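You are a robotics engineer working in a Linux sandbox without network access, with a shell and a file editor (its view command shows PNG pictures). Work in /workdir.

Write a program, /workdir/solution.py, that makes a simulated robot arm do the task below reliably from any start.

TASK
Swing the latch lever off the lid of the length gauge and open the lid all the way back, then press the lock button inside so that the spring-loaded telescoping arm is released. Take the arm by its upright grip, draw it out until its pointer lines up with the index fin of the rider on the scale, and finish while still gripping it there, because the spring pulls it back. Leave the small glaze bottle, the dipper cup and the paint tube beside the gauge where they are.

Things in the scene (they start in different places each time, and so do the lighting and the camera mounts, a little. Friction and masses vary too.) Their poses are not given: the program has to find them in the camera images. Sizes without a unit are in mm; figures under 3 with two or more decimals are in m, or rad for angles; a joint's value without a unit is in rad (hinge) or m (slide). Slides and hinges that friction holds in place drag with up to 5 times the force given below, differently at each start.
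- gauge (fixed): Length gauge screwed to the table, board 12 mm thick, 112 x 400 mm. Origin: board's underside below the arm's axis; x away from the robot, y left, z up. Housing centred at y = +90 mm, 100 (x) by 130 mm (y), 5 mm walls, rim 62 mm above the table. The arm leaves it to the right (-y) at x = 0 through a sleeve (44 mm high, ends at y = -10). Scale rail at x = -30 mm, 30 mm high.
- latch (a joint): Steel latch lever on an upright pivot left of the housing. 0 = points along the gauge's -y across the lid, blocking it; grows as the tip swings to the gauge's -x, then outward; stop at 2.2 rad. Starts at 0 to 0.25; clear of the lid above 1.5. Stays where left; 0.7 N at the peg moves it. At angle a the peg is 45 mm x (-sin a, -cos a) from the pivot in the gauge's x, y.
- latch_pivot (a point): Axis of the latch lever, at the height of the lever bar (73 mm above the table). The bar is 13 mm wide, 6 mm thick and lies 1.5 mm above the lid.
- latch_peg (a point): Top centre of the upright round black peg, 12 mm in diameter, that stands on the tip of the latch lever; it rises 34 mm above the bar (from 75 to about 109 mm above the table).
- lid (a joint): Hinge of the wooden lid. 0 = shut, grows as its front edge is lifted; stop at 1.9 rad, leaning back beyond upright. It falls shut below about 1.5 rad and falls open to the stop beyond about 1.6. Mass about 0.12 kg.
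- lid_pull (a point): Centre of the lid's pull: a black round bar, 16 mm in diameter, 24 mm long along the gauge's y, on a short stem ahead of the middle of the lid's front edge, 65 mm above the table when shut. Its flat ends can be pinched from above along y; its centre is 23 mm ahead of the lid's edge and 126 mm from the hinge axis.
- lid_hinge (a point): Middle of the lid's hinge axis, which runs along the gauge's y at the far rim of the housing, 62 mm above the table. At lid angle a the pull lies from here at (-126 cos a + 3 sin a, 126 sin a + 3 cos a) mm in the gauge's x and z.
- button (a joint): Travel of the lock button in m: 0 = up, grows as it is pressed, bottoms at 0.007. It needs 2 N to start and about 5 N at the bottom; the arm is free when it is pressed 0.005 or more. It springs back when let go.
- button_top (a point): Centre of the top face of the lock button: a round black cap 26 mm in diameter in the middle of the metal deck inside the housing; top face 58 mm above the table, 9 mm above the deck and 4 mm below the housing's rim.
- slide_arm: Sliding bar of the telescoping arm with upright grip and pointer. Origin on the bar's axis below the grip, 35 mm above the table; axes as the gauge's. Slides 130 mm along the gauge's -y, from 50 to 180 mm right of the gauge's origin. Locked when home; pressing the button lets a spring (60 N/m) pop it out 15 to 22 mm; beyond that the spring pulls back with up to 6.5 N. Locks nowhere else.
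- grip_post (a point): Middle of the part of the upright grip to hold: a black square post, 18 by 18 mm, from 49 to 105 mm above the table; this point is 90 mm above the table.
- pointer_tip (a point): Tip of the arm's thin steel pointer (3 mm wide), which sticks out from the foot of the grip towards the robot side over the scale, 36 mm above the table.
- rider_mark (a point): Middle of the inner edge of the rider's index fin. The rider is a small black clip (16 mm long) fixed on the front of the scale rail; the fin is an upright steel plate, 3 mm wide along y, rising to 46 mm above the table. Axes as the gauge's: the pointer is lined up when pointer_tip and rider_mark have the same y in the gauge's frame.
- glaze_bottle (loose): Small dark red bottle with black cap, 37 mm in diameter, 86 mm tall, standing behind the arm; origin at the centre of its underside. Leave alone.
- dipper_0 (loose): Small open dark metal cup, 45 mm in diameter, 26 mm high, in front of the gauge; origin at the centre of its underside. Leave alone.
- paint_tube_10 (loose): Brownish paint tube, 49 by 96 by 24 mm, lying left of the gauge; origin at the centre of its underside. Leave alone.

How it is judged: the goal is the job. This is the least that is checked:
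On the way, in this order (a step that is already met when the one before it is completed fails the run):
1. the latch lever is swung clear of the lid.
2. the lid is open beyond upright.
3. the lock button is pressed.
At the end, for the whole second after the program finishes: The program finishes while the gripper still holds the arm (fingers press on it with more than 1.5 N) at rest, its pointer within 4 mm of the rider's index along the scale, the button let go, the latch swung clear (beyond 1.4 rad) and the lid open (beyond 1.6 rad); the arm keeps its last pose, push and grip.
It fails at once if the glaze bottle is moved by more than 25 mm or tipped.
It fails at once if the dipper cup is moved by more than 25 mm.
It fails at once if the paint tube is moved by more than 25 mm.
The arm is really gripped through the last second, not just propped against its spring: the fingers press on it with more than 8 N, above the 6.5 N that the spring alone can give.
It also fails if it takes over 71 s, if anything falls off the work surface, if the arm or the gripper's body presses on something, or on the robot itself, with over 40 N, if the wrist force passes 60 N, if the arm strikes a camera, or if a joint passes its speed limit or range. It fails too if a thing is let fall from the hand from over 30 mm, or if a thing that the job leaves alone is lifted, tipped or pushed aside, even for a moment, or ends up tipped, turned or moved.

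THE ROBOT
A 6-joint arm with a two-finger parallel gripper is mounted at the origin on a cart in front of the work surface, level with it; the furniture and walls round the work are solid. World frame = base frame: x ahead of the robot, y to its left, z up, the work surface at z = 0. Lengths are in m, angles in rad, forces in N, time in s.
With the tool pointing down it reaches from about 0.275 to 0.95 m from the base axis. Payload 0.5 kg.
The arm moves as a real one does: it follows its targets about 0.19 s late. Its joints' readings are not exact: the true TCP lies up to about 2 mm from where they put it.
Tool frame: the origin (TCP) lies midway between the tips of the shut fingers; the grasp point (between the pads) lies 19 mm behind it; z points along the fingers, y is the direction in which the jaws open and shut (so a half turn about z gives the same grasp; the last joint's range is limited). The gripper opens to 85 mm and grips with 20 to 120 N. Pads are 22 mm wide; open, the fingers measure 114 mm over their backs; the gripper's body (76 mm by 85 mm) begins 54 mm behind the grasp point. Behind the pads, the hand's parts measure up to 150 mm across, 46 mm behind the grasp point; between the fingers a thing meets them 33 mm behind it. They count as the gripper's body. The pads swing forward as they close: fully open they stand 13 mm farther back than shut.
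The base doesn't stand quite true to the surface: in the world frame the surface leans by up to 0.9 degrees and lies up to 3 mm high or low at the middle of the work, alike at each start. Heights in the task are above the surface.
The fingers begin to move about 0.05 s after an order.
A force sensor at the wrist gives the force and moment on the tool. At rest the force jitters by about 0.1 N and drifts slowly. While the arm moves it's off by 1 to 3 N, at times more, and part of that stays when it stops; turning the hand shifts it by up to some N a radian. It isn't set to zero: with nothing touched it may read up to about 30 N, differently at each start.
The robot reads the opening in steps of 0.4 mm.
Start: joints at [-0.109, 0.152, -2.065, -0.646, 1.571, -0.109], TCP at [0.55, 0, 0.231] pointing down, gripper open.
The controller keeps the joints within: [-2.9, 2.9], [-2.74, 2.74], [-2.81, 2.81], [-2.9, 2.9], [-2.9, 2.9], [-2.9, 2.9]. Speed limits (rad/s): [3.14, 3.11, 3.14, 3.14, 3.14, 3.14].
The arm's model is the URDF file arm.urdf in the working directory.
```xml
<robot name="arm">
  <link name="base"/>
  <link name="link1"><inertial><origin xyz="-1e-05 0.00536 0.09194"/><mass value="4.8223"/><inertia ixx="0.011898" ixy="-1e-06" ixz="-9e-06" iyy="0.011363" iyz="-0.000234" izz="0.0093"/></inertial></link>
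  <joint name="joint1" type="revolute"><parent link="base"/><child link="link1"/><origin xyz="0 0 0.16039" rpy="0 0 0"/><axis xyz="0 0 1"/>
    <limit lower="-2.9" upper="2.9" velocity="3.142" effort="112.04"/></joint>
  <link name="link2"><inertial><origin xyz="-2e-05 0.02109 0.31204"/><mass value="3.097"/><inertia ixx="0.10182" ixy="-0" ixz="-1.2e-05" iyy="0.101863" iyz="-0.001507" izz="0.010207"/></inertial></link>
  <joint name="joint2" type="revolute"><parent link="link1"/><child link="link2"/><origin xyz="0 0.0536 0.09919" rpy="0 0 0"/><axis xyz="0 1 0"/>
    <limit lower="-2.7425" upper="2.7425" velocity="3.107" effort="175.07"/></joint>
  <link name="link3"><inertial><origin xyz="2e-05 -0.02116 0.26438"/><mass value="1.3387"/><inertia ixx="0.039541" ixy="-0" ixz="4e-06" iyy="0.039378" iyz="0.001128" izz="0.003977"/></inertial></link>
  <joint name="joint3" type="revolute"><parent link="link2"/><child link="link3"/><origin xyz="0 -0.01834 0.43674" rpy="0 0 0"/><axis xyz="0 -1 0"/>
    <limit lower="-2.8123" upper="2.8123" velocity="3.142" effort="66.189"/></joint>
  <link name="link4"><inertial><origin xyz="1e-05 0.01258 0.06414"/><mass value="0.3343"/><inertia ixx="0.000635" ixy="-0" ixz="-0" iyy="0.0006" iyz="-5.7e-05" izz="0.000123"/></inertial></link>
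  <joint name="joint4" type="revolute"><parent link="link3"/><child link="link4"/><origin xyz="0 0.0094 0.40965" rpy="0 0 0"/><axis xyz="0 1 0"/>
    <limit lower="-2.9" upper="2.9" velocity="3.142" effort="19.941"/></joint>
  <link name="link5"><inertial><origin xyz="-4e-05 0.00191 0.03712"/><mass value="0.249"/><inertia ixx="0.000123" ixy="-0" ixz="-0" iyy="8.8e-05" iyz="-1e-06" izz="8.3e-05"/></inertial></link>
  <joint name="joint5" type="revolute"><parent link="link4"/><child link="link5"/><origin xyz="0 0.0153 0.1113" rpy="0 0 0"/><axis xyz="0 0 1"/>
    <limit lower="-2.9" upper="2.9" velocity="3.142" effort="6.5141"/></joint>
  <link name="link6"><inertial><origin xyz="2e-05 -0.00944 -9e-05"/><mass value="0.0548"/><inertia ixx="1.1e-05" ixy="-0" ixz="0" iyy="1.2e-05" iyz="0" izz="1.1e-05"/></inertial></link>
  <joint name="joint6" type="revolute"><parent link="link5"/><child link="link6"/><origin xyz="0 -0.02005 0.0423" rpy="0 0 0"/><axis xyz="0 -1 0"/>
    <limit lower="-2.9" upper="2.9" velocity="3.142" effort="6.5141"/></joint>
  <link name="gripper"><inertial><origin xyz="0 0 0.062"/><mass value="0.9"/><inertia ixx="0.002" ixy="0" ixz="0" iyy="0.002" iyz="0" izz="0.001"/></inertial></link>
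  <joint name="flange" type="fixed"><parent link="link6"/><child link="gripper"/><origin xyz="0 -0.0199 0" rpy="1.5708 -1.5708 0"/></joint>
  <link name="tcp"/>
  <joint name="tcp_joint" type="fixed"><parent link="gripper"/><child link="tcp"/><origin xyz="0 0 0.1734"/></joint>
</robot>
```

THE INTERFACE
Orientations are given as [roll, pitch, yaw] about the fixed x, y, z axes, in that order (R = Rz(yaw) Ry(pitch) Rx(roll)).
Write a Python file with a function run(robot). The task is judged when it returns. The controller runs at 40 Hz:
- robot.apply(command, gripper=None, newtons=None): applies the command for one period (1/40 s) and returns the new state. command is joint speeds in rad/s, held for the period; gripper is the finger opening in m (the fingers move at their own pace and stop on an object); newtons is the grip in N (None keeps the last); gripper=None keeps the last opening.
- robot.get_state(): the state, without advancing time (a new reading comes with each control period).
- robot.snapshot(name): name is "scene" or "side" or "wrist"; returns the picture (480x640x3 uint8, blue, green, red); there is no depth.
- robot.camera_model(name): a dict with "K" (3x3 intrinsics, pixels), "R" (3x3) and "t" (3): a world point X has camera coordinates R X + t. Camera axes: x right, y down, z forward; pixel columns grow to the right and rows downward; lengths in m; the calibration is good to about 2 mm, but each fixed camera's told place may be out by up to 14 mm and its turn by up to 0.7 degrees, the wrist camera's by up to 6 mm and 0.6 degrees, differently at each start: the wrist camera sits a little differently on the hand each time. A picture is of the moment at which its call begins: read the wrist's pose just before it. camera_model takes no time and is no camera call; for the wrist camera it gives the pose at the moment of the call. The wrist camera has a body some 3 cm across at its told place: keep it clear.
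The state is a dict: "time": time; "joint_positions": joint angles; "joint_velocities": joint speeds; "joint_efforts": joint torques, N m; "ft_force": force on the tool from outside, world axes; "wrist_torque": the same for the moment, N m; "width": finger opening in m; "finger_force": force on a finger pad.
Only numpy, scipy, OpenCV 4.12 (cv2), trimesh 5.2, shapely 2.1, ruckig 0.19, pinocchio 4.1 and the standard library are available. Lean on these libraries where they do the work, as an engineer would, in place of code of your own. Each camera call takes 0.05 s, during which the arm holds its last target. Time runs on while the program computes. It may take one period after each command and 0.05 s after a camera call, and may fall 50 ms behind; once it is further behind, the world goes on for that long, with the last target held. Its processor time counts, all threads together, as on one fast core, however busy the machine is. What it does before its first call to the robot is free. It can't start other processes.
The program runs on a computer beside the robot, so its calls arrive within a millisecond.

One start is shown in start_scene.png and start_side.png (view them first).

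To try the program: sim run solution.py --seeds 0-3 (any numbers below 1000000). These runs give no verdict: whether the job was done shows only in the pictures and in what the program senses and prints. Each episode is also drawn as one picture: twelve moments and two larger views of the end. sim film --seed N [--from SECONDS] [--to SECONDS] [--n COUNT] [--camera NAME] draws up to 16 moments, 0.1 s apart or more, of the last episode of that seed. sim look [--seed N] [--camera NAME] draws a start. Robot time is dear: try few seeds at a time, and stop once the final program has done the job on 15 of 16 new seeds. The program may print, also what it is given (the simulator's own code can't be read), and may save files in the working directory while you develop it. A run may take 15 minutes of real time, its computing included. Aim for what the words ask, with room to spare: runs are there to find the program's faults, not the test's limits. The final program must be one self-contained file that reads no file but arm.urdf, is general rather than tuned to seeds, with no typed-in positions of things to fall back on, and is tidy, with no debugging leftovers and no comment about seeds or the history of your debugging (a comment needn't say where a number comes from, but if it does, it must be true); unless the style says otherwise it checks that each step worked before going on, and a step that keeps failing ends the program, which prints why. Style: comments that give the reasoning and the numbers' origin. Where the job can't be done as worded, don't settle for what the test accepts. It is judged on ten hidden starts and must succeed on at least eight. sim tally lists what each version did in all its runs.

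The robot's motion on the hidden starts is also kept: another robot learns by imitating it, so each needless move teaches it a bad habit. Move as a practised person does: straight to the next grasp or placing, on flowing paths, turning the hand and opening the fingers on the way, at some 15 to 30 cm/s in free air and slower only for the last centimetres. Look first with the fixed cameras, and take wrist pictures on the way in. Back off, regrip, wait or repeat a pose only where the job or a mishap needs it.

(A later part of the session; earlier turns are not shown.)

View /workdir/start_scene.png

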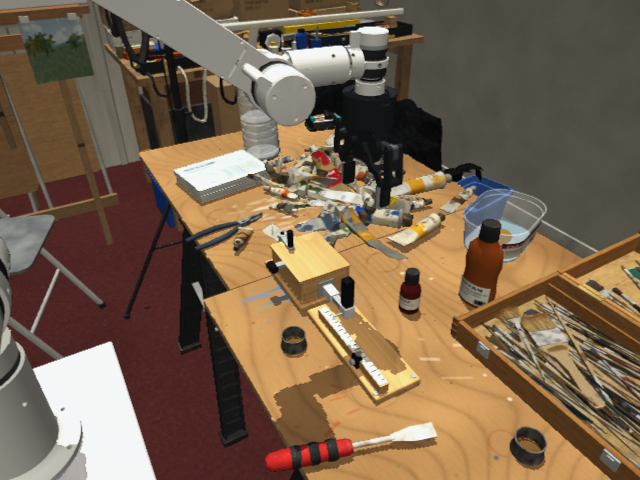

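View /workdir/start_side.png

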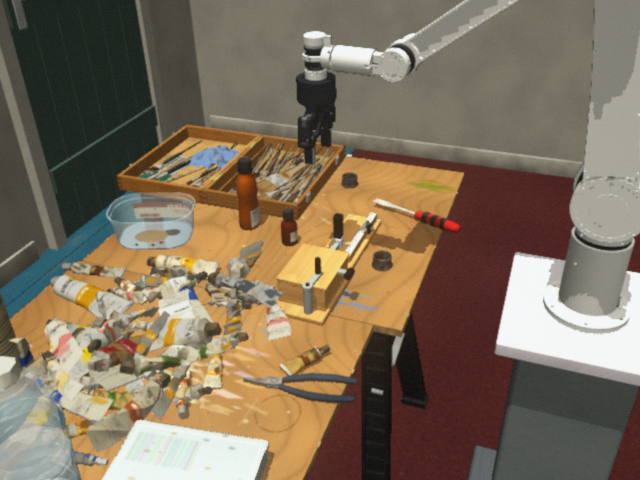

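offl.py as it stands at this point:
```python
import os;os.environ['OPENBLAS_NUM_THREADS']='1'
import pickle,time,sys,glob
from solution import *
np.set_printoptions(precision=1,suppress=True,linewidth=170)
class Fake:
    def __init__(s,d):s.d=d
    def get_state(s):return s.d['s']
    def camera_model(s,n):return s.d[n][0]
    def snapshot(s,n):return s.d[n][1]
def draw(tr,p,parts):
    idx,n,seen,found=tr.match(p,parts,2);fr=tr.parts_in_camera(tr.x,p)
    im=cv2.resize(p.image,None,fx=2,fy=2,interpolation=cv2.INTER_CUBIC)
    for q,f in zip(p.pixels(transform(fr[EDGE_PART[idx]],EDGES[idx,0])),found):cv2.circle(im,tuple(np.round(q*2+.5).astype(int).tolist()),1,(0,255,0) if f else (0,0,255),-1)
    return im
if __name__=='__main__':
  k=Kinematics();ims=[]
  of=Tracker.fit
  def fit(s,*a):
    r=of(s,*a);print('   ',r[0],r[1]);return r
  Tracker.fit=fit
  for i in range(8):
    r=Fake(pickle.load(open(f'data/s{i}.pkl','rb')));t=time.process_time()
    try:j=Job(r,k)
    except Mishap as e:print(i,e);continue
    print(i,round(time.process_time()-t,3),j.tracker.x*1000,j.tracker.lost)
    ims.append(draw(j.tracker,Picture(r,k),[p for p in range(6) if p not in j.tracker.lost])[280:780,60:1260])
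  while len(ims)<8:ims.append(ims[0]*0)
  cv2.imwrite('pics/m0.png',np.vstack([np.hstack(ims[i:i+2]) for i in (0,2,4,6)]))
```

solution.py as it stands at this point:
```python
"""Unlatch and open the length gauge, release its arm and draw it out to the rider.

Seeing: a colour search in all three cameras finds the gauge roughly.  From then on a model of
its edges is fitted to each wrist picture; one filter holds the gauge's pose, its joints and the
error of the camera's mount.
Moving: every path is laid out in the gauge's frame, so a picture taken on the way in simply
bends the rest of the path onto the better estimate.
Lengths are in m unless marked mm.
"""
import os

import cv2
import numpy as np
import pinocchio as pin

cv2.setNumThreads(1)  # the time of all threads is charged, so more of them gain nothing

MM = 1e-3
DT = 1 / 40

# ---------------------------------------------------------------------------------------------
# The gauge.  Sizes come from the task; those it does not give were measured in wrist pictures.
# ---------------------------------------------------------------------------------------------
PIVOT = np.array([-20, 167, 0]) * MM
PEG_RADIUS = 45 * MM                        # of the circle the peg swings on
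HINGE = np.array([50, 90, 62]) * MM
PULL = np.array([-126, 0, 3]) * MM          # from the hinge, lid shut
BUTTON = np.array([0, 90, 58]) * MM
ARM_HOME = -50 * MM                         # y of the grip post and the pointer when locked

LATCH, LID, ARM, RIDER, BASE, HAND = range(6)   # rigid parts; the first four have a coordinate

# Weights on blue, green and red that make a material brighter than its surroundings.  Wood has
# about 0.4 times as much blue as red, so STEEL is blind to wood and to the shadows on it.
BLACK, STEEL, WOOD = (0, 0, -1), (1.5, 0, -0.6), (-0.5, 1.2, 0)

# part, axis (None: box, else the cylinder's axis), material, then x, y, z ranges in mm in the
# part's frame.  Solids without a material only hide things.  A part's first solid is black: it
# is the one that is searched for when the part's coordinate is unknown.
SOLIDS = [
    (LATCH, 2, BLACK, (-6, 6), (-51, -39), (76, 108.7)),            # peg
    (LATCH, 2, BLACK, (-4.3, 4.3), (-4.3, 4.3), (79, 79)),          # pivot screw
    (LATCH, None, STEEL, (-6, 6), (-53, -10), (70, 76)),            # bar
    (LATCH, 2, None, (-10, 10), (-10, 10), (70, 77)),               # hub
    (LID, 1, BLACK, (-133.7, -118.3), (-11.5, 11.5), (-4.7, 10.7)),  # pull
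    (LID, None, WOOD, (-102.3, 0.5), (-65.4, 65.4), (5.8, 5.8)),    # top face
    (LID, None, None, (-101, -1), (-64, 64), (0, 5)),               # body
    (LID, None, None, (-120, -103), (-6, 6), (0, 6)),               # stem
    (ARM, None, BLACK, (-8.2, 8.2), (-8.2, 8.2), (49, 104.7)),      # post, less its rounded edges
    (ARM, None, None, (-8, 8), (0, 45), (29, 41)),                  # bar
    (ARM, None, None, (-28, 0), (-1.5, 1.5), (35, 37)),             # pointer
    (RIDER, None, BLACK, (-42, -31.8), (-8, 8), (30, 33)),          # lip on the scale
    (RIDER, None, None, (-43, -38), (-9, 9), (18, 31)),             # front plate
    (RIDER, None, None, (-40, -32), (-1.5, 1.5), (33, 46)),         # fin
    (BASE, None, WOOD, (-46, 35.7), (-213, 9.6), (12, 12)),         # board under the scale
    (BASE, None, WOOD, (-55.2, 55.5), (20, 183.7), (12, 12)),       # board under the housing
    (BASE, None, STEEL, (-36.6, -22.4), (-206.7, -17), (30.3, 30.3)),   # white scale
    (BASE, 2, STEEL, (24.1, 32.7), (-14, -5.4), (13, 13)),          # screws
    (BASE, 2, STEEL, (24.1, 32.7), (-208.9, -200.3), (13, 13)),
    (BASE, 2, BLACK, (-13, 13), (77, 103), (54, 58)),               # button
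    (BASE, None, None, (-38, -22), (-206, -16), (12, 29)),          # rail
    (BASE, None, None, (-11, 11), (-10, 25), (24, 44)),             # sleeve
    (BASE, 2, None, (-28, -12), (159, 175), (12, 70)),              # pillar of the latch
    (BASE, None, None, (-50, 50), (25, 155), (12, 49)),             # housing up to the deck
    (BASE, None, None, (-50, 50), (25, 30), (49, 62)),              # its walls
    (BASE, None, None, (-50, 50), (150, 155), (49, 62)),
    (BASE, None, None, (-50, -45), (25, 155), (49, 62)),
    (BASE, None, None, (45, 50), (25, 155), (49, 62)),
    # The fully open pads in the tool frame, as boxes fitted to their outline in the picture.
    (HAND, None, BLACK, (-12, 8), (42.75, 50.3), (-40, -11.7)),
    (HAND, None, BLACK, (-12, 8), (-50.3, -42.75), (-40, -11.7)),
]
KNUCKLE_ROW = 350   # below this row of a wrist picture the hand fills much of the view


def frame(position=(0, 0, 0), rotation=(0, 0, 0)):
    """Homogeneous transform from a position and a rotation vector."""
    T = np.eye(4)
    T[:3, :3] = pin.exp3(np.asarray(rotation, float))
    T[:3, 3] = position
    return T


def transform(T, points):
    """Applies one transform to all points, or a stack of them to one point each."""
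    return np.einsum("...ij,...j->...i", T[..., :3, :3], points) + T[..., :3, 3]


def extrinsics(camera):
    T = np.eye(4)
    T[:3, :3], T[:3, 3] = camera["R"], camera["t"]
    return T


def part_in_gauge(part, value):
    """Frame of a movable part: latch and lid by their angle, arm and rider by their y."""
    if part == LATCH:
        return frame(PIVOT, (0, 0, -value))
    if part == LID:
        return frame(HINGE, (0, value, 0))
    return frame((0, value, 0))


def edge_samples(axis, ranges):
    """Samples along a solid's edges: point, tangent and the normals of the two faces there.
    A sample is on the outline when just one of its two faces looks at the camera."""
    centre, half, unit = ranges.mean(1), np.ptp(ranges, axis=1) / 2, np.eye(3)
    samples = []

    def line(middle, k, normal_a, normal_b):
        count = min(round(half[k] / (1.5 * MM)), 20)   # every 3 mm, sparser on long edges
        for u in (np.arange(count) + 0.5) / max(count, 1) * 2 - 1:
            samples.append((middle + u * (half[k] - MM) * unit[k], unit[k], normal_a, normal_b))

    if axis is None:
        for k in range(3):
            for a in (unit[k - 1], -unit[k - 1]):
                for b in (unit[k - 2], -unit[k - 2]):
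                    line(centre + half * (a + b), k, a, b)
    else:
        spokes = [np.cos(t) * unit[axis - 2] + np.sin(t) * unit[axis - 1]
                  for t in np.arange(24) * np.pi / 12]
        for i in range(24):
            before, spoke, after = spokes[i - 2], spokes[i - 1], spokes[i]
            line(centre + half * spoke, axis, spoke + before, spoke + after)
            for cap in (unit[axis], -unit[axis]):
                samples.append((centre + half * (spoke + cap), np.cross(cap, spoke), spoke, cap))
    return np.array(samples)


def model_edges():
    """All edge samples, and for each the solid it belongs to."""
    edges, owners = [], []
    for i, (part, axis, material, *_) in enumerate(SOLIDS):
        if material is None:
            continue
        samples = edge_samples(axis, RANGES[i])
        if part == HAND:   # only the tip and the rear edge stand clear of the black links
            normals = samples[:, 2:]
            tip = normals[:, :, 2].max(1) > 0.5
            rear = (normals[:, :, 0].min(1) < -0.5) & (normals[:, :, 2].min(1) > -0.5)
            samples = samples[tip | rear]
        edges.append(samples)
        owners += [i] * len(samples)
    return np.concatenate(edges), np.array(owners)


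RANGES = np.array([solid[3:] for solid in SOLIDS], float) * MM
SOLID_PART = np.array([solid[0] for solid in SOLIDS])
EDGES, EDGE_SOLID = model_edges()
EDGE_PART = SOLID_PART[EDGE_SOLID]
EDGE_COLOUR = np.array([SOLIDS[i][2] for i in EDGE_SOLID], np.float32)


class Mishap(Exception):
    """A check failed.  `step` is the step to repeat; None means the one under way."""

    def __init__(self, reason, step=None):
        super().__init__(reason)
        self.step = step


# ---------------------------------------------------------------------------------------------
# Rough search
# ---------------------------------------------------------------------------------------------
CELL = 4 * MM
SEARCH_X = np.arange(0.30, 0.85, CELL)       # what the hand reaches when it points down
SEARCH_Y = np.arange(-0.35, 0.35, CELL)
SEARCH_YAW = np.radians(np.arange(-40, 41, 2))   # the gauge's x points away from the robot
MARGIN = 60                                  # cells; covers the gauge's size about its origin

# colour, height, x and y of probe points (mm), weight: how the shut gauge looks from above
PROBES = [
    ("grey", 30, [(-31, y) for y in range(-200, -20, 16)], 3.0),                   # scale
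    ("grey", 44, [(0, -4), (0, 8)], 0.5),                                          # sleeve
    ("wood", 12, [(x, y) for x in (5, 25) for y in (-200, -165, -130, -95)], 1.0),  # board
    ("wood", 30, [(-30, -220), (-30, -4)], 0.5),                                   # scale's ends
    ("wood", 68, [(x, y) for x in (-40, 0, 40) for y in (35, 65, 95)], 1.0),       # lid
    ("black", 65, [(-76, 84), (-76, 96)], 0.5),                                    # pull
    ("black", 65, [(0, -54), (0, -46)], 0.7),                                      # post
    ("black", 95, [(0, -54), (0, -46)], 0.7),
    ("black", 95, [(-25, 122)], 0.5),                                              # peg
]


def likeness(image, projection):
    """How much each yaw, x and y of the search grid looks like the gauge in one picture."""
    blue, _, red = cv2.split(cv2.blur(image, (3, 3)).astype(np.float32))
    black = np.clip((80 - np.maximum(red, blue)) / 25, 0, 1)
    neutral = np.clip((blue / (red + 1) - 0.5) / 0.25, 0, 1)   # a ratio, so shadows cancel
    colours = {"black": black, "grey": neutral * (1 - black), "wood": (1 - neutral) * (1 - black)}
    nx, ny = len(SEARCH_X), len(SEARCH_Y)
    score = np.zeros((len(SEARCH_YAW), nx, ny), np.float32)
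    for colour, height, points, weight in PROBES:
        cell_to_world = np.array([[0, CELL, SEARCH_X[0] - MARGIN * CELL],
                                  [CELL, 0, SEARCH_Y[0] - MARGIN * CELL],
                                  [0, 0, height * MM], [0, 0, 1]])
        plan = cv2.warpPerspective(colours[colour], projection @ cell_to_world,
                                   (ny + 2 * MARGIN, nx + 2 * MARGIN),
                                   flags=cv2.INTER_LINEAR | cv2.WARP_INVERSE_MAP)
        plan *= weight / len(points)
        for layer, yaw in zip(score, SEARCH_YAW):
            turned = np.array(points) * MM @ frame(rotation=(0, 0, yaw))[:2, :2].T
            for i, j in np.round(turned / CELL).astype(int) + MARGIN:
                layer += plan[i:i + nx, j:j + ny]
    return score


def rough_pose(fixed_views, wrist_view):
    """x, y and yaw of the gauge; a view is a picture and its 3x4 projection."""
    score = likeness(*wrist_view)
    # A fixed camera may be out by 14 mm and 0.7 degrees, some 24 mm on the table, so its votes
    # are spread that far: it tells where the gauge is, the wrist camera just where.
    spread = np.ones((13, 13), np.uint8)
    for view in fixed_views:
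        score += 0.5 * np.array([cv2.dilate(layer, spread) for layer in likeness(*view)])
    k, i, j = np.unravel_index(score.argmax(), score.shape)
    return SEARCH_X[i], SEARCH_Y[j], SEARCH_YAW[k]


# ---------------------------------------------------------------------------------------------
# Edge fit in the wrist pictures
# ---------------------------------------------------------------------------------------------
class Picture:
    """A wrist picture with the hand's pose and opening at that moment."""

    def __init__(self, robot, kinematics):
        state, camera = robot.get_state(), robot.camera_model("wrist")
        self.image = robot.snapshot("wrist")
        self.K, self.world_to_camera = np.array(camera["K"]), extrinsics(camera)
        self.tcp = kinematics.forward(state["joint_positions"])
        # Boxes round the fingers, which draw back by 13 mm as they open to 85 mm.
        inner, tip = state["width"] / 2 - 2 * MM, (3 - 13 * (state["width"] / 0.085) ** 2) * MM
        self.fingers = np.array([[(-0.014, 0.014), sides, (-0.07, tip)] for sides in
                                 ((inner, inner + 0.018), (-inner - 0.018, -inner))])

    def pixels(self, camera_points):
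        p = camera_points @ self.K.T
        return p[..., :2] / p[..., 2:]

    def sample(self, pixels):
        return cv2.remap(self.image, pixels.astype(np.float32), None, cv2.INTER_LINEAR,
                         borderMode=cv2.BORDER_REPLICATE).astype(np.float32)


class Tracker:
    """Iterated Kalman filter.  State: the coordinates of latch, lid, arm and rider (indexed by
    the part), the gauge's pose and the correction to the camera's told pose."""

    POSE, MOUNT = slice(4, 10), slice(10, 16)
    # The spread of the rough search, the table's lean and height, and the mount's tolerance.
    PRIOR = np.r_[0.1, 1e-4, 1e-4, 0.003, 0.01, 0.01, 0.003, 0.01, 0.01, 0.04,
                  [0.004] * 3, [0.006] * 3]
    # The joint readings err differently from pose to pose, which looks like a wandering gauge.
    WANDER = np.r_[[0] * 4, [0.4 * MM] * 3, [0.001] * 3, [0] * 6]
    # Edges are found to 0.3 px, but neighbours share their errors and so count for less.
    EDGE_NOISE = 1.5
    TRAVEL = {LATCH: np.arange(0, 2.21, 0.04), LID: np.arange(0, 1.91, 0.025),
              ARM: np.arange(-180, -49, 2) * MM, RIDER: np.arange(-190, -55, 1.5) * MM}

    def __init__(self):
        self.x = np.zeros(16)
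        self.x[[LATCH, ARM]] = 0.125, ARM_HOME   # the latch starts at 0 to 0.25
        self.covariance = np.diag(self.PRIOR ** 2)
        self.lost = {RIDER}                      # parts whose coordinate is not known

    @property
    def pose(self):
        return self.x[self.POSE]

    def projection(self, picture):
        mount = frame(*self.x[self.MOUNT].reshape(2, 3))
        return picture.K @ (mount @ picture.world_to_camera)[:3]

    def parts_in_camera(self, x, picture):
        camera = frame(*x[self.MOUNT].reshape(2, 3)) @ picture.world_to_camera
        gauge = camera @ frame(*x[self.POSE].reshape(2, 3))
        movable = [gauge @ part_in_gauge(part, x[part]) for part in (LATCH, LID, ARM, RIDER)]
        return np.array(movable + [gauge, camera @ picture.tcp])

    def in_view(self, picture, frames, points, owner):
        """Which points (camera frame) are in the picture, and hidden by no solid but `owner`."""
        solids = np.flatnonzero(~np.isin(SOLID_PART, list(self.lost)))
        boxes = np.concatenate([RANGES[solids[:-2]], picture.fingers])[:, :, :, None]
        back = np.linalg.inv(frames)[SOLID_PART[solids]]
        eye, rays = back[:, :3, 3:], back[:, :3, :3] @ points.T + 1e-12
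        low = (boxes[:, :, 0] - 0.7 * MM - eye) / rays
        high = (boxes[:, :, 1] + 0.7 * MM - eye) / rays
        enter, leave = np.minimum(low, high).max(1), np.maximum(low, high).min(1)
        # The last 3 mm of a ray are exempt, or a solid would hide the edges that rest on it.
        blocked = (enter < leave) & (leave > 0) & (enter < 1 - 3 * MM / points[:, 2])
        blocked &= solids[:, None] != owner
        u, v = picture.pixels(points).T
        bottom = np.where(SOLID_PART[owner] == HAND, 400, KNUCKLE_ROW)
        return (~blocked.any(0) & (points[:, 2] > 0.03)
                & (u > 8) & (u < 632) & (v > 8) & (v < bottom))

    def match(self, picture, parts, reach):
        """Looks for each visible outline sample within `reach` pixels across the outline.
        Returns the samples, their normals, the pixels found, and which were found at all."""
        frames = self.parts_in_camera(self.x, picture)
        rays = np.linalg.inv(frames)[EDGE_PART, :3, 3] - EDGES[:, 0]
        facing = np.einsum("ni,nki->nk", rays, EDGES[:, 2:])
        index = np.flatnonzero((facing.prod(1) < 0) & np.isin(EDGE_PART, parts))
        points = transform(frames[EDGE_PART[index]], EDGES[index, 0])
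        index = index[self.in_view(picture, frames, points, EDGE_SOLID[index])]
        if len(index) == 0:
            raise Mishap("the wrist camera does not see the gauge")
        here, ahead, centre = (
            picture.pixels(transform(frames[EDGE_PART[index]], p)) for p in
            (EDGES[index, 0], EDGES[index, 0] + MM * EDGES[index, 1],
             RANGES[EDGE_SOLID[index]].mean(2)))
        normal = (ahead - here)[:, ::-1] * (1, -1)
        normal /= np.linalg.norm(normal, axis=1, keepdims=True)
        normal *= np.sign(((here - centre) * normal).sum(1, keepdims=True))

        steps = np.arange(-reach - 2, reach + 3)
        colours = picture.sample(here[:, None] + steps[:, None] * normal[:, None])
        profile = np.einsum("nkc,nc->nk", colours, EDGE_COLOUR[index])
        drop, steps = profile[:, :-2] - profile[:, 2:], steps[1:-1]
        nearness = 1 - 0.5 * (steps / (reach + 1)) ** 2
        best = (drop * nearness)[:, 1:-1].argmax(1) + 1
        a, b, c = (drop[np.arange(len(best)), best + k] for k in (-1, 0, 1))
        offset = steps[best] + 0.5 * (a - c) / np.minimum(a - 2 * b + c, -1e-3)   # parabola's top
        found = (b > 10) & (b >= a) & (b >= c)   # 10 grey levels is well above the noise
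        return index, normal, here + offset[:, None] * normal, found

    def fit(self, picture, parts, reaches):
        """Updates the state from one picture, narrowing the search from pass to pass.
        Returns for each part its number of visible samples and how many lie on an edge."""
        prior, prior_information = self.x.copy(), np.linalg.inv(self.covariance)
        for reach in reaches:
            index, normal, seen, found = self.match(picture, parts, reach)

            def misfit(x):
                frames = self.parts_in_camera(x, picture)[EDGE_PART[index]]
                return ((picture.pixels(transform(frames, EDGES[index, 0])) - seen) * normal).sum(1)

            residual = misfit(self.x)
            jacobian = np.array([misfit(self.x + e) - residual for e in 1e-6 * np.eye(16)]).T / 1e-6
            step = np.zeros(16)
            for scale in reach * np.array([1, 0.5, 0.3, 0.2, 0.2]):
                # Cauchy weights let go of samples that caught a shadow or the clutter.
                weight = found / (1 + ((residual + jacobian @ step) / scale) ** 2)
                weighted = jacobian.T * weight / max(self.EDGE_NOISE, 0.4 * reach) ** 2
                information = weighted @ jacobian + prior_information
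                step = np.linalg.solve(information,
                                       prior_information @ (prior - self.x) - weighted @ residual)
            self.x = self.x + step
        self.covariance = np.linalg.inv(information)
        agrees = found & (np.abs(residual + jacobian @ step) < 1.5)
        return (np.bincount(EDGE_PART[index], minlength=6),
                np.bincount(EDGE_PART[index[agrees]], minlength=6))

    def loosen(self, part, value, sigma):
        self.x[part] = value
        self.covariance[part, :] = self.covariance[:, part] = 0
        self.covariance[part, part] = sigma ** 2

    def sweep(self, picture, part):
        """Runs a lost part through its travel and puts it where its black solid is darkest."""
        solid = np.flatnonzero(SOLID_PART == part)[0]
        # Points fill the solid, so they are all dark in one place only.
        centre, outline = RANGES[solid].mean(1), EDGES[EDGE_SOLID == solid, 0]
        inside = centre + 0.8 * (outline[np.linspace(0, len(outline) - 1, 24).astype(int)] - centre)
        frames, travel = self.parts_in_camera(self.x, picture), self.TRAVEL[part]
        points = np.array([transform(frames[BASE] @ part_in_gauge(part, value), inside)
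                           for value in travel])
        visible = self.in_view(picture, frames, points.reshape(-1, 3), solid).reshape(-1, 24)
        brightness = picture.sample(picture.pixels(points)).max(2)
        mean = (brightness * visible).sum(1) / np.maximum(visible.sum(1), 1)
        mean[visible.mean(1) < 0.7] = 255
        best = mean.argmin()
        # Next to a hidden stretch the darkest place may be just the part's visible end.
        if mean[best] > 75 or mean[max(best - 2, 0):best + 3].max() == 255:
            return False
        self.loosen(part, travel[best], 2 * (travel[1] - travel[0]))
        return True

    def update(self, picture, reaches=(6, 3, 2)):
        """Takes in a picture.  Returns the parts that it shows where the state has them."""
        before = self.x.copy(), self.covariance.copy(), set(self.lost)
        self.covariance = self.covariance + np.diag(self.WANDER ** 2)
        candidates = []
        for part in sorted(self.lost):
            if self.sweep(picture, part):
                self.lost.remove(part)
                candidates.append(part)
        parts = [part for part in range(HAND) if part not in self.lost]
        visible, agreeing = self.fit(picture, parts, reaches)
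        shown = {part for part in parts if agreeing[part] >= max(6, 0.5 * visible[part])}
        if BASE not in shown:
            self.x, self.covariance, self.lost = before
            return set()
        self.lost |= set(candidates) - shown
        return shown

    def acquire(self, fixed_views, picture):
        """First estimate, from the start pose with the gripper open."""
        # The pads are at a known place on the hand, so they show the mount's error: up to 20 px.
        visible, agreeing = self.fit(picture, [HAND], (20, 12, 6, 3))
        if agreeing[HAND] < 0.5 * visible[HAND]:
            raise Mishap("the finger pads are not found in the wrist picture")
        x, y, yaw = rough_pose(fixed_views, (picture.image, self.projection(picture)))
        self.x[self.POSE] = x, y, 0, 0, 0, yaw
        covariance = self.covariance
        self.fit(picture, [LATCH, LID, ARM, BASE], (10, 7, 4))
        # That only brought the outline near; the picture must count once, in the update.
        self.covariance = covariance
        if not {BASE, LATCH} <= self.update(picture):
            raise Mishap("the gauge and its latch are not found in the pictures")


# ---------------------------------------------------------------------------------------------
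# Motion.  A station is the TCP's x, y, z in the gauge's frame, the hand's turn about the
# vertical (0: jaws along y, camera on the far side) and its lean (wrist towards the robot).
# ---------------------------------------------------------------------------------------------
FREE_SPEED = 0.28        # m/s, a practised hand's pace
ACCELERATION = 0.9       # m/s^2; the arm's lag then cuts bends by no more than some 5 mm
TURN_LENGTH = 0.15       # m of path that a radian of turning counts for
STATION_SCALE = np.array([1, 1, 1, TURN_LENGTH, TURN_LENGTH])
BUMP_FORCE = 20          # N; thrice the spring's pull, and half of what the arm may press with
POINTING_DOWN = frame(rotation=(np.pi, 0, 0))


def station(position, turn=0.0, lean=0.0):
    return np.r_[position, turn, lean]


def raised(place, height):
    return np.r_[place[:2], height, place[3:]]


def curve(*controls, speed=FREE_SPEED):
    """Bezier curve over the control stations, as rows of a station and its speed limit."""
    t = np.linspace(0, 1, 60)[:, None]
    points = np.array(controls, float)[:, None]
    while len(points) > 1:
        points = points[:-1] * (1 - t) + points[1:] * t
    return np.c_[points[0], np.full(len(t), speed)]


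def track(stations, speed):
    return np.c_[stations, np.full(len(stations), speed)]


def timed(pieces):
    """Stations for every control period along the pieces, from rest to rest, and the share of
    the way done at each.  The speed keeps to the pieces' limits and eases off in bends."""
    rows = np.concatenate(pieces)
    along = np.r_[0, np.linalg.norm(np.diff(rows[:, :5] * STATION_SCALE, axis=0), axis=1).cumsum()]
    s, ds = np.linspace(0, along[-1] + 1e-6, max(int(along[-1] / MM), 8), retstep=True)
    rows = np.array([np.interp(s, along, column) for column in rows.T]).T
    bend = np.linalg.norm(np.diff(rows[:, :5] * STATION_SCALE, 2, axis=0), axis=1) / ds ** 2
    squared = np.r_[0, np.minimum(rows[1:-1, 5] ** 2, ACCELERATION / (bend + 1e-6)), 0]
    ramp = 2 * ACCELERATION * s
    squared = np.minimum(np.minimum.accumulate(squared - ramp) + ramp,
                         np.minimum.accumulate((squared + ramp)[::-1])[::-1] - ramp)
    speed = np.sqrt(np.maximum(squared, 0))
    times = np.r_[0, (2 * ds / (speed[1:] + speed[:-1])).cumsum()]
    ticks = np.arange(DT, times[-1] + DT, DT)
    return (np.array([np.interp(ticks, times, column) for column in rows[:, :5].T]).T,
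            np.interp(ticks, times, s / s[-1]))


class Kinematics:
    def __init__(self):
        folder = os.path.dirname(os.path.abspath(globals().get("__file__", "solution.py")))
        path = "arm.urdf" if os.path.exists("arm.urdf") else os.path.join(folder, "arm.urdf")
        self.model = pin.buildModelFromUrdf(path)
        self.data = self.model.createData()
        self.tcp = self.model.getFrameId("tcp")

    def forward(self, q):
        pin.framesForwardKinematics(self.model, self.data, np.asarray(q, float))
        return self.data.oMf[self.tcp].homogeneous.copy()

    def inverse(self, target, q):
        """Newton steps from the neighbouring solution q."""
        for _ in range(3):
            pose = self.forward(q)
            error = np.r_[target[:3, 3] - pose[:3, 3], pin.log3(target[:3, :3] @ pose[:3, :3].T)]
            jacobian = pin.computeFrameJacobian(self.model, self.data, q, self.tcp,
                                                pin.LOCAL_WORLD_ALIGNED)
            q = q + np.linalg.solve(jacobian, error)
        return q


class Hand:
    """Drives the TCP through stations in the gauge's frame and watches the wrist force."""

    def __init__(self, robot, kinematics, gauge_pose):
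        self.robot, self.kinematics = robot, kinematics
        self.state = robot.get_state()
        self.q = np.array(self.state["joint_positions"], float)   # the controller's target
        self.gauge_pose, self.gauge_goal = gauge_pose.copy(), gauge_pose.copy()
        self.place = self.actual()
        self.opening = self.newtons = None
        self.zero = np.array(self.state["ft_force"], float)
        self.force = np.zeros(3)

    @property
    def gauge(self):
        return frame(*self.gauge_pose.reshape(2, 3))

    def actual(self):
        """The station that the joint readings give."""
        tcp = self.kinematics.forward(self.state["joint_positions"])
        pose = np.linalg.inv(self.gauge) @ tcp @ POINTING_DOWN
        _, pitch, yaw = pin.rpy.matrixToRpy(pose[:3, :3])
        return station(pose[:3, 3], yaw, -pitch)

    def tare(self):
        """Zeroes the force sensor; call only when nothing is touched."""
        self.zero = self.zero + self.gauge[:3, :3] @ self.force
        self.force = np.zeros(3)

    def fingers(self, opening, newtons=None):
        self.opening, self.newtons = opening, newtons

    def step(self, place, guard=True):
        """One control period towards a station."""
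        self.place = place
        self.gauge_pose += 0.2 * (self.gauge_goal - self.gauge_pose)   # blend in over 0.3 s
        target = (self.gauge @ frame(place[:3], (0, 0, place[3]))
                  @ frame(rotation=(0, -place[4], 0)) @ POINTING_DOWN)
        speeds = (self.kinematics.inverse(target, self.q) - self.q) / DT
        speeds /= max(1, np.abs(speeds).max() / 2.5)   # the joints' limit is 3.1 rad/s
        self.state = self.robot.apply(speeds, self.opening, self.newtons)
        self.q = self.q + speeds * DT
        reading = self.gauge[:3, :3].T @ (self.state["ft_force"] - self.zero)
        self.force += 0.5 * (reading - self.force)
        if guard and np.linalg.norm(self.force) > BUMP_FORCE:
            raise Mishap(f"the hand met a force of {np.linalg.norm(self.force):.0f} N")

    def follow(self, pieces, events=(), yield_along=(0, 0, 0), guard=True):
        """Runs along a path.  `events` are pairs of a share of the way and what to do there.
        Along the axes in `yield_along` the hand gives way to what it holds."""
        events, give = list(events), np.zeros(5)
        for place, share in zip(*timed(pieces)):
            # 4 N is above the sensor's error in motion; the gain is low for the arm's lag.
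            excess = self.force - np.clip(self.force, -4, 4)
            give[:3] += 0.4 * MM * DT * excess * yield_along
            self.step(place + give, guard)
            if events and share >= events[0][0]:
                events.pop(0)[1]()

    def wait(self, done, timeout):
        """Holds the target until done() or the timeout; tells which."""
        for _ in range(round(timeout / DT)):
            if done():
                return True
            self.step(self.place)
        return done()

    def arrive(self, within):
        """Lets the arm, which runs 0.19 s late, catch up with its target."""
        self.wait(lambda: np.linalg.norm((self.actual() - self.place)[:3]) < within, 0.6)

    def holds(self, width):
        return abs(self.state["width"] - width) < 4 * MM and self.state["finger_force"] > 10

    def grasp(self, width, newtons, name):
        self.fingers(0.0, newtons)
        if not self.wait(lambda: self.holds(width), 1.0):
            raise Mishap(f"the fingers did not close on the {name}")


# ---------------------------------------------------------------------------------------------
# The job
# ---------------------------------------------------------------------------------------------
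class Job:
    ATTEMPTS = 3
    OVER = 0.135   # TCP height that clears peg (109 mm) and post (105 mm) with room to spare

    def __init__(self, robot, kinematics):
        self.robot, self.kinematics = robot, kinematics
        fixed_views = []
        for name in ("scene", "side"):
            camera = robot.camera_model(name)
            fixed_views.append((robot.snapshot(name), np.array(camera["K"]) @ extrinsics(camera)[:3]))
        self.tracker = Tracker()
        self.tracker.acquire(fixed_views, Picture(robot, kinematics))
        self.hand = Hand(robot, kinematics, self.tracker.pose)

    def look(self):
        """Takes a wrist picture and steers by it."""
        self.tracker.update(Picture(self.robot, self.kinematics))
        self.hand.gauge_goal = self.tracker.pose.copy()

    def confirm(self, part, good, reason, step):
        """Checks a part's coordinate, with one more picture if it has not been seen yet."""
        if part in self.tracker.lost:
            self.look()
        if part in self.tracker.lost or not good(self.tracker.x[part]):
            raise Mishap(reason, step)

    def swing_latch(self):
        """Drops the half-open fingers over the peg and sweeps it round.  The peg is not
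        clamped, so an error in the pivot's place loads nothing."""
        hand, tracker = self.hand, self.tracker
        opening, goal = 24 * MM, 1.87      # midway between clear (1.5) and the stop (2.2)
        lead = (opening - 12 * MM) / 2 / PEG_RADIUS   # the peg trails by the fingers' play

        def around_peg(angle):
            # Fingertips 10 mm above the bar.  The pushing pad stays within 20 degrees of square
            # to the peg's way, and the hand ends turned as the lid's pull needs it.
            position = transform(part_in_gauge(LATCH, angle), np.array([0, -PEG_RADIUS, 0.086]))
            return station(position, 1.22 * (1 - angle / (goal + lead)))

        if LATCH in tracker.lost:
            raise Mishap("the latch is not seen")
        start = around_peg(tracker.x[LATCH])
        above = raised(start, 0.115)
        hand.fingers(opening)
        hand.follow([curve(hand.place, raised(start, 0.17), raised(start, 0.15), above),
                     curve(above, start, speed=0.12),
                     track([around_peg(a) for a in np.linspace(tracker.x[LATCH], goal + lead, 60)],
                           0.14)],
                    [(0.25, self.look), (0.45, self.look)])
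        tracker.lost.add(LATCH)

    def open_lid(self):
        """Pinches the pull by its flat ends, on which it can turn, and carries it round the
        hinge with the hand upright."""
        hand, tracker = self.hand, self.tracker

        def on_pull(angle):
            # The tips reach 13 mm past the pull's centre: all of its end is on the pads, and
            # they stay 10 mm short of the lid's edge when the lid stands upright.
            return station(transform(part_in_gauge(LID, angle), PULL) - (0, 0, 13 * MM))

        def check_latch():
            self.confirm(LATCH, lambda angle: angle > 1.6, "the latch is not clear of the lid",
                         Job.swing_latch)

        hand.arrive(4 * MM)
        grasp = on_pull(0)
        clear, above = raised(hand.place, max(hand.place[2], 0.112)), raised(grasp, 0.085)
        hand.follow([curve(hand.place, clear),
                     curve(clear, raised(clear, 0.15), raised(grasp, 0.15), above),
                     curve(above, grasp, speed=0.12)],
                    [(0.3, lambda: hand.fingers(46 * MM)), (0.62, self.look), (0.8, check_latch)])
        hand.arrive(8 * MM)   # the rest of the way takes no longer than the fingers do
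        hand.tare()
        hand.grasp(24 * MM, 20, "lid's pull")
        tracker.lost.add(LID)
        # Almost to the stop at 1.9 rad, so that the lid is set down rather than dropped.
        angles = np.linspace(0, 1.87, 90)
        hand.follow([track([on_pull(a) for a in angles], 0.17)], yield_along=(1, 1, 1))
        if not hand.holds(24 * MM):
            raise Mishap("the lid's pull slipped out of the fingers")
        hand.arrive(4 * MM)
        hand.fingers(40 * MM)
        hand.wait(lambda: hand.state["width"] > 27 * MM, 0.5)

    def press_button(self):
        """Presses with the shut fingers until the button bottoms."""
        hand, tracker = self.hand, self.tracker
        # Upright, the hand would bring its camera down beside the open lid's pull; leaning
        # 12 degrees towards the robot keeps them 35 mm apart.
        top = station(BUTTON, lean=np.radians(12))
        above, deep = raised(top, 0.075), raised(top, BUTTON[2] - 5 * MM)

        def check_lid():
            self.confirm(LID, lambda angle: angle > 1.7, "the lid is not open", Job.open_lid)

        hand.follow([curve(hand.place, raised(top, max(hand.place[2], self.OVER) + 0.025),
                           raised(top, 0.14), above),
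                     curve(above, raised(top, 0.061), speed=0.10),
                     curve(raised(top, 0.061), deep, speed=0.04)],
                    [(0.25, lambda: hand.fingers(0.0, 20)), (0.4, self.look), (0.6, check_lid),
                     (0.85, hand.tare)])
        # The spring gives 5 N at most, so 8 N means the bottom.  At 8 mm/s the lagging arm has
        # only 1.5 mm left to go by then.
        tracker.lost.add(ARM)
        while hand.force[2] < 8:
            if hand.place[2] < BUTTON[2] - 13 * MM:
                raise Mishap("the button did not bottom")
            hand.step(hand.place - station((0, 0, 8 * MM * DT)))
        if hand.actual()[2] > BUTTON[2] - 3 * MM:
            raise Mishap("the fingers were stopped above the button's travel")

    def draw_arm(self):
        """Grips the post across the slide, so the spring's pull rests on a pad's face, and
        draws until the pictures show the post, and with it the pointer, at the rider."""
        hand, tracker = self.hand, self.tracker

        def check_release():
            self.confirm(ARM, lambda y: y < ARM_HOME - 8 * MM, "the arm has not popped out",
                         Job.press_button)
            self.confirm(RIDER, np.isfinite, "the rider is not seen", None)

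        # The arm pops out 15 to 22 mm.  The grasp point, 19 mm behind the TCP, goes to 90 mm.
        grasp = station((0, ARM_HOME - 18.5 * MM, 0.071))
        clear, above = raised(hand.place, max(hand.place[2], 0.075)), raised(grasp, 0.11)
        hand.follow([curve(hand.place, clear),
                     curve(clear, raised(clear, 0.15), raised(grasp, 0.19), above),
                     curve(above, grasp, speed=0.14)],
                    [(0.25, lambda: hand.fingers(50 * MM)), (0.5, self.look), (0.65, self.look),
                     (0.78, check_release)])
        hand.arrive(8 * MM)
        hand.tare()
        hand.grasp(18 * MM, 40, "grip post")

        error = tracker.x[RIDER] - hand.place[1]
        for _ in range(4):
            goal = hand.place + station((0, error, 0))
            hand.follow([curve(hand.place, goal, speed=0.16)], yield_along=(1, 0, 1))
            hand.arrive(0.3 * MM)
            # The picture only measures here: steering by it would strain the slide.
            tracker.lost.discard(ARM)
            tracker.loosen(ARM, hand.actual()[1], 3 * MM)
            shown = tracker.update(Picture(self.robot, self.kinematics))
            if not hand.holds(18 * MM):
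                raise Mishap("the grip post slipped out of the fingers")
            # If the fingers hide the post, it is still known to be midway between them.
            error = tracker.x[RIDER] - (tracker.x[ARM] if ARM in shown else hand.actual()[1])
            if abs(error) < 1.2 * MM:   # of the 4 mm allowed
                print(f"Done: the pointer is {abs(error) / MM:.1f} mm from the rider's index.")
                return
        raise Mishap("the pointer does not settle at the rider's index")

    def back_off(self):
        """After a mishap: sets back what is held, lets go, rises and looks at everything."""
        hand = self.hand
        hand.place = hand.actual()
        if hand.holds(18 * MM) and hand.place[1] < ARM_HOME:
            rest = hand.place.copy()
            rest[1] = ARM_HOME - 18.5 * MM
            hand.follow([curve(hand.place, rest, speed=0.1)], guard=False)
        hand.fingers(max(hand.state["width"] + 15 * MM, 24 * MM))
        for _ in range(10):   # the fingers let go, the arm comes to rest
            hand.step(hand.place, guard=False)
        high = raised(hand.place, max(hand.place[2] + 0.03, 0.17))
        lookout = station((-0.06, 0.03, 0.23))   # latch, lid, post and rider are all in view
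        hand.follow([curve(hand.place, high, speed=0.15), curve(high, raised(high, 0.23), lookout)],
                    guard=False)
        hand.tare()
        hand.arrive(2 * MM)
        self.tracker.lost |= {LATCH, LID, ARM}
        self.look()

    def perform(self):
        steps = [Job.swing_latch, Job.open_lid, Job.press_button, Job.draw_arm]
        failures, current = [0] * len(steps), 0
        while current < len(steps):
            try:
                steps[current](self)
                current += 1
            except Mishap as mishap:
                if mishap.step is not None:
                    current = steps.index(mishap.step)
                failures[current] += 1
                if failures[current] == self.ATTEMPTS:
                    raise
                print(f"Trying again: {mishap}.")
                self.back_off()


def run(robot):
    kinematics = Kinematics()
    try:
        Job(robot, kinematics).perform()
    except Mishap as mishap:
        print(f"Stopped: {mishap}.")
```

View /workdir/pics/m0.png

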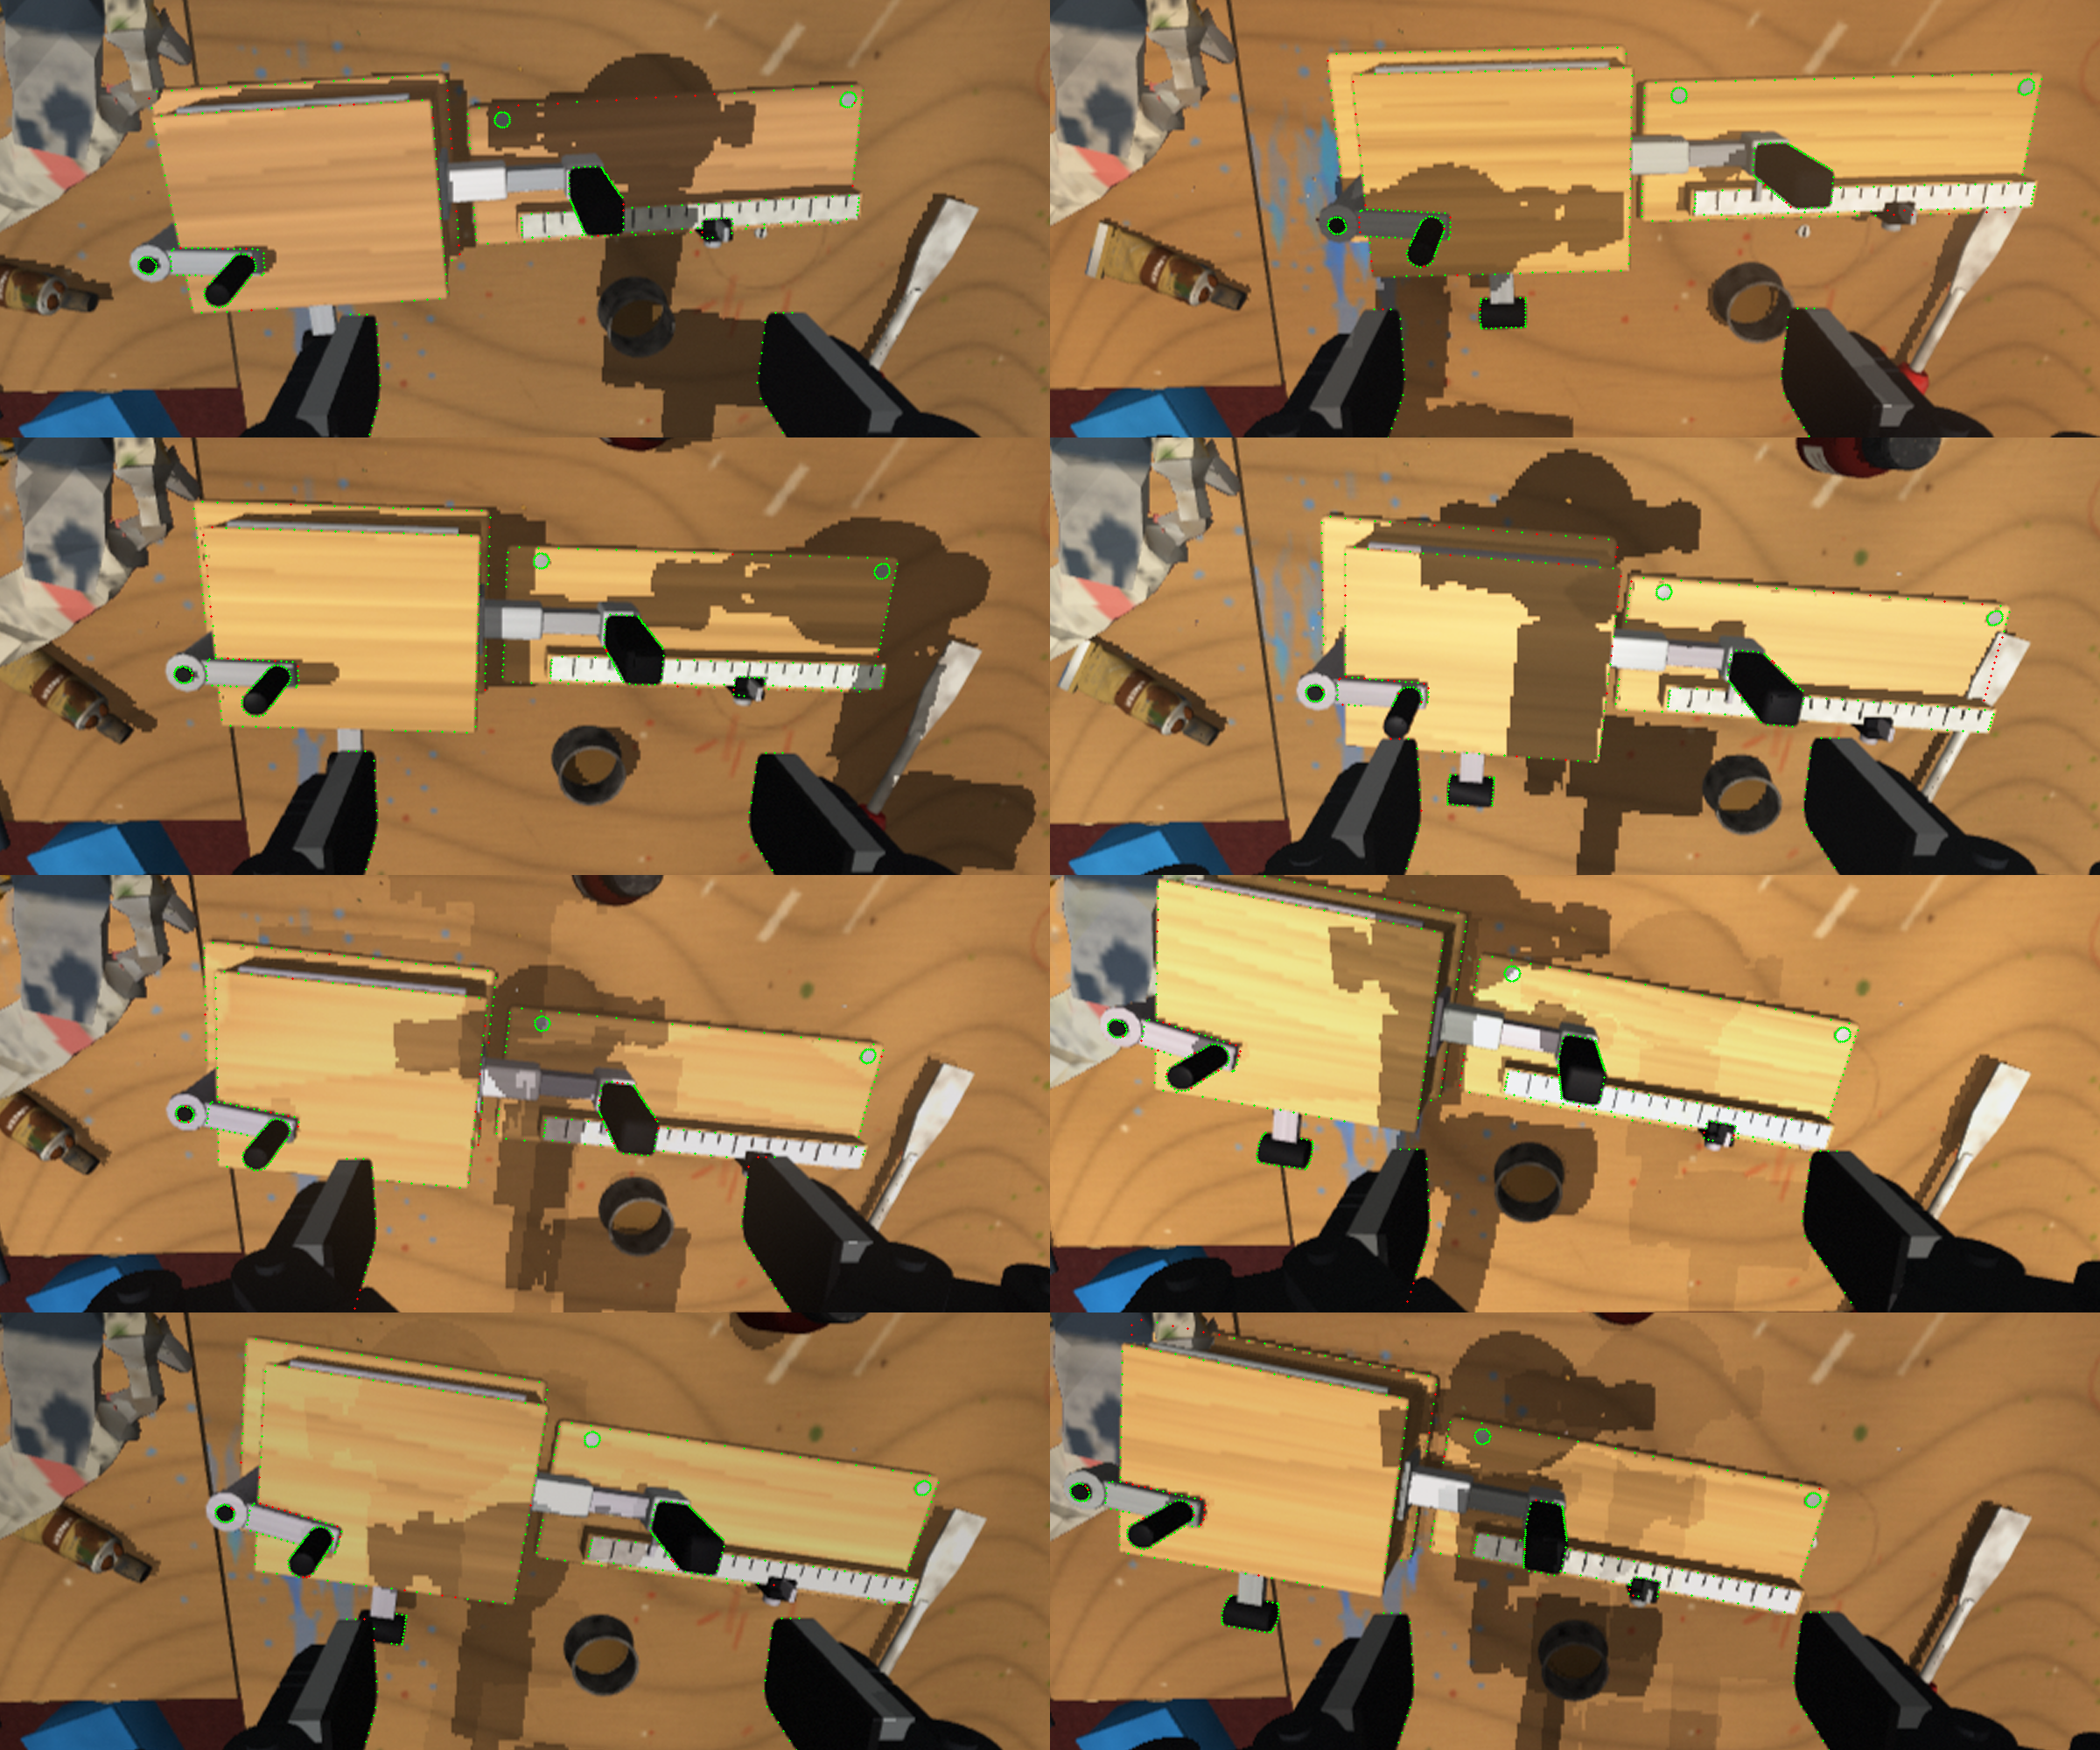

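```bash
cd /workdir; python3 - <<'E'
s=open('solution.py').read()
s=s.replace("""        brightness = picture.sample(picture.pixels(points)).max(2)
""","""        # Capped, so that the rider's bright fin in front of its lip counts for little.
        brightness = np.minimum(picture.sample(picture.pixels(points)).max(2), 100)
""")
s=s.replace("""        self.lost |= set(candidates) - shown
""","""        self.lost |= set(candidates) - shown
        if visible[RIDER] >= 12 and agreeing[RIDER] < 0.3 * visible[RIDER]:
            self.lost.add(RIDER)   # a plain view contradicts it, so it was a shadow
""")
open('solution.py','w').write(s)
E
python3 offl.py | grep -v '^   '
cat > wrap.py <<'E'

import pickle,time
_run=run
def run(robot):
    L=dict(steps=[],pics=[],marks=[])
    ou=Tracker.update;os_=Hand.step;of=Tracker.fit
    def fit(s,*a):
        s.last=of(s,*a);return s.last
    def upd(s,p,*a):
        t=time.process_time();r=ou(s,p,*a)
        L['pics'].append(dict(t=robot.get_state()['time'],cpu=time.process_time()-t,p=dict(p.__dict__),x=s.x.copy(),lost=set(s.lost),shown=r,cnt=s.last));return r
    def st(s,*a,**k):
        try:os_(s,*a,**k)
        finally:L['steps'].append(np.r_[s.state['time'],s.place,s.actual(),s.force,s.state['width'],s.state['finger_force'],s.state['joint_positions']])
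    Tracker.update=upd;Hand.step=st;Tracker.fit=fit
    c=robot.camera_model('scene');key='%d'%abs(c['t'][0]*1e5)
    try:_run(robot)
    finally:
        L['end']={n:(robot.camera_model(n),robot.snapshot(n)) for n in('scene','side')}
        pickle.dump(L,open(f'data/r{key}.pkl','wb'));print('key',key)
E
cat > show.py <<'E'
from offl import *
L=pickle.load(open(f'data/r{sys.argv[1]}.pkl','rb'));S=np.array(L['steps']);ims=[]
for p in L['pics']:
    print(round(p['t'],2),round(p['cpu'],3),p['x']*1000,p['lost'],*p['cnt'])
    tr=Tracker();tr.x=p['x'];tr.lost=p['lost'];P=Picture.__new__(Picture);P.__dict__=p['p']
    ims.append(cv2.resize(draw(tr,P,[k for k in range(5) if k not in tr.lost])[:800],None,fx=.55,fy=.55,interpolation=cv2.INTER_AREA))
while len(ims)%3:ims.append(ims[0]*0)
cv2.imwrite('pics/m0.png',np.vstack([np.hstack(ims[i:i+3]) for i in range(0,len(ims),3)]))
if len(sys.argv)>2:
  for i in range(0,len(S)-1,int(sys.argv[2])):
    r=S[i];print('%.2f'%r[0],r[1:4]*1000,r[6:9]*1000,np.degrees(r[9:11]),'v%.0f'%(np.linalg.norm(S[i+1,6:9]-r[6:9])/(S[i+1,0]-r[0])*100),r[11:14],'%.1f %.0f'%(r[14]*1000,r[15]))
E
cat solution.py wrap.py > dev.py; sim run dev.py --seeds 1
```

```text
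0 0.1 [  85.7   -0.   -50.1 -126.8  526.    19.7   -1.9   16.5    3.5   53.4    2.6    3.2   -2.3   -2.8   -5.    -3.8] set()
1 0.092 [ 79.9  -0.  -50.    0.  538.8 -55.7  -3.    8.5   5.4  21.9  -3.4   2.1  -1.9  -2.8  -4.2  -2. ] {3}
2 0.087 [  21.2    0.   -50.1 -130.6  525.4    0.4   -2.5    7.3    3.6  -27.4    1.1    3.8    0.3   -2.4   -0.4    4.1] set()
3 0.09 [ 10.    0.  -50.    0.  503.6 -41.5  -2.6  13.3   8.4 -84.1   0.8  -0.   -4.1  -2.7  -4.   -1.4] {3}
4 0.088 [ 115.9   -0.   -50.1    0.   504.7   -0.5   -2.5    8.9    8.  -107.4    0.5   -2.6    2.5   -1.4   -3.3   -3.7] {3}
5 0.091 [ 141.5   -0.   -50.1 -142.8  531.8   49.5   -1.7   11.3    5.9 -182.6    1.9   -4.6   -0.4    0.6   -1.8    2.9] set()
6 0.088 [ 159.8   -0.   -50.1    0.   521.4  -24.5   -2.8   10.4    8.2 -150.1    2.3    0.8   -5.6   -3.3   -3.    -2.1] {3}
7 0.092 [  47.9   -0.   -50.  -116.4  523.4   62.8   -1.7    8.8    5.7 -197.8   -1.2    0.1   -3.1   -2.3   -2.9   -2.6] set()
seed 1: ran (15.68 s, 0.08 s of it while the program computed)
  peaks (forces smoothed over 0.04 s; joint_speed as a share of its limit): {'wrist_N': 35.45, 'joint_speed': 0.42}
  printed:
    Trying again: the hand met a force of 24 N.
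    Trying again: the hand met a force of 22 N.
    Stopped: the hand met a force of 23 N.
    key 43239
seed 1 drawn, picture: /workdir/pics/film_10_1.png
1 run
```

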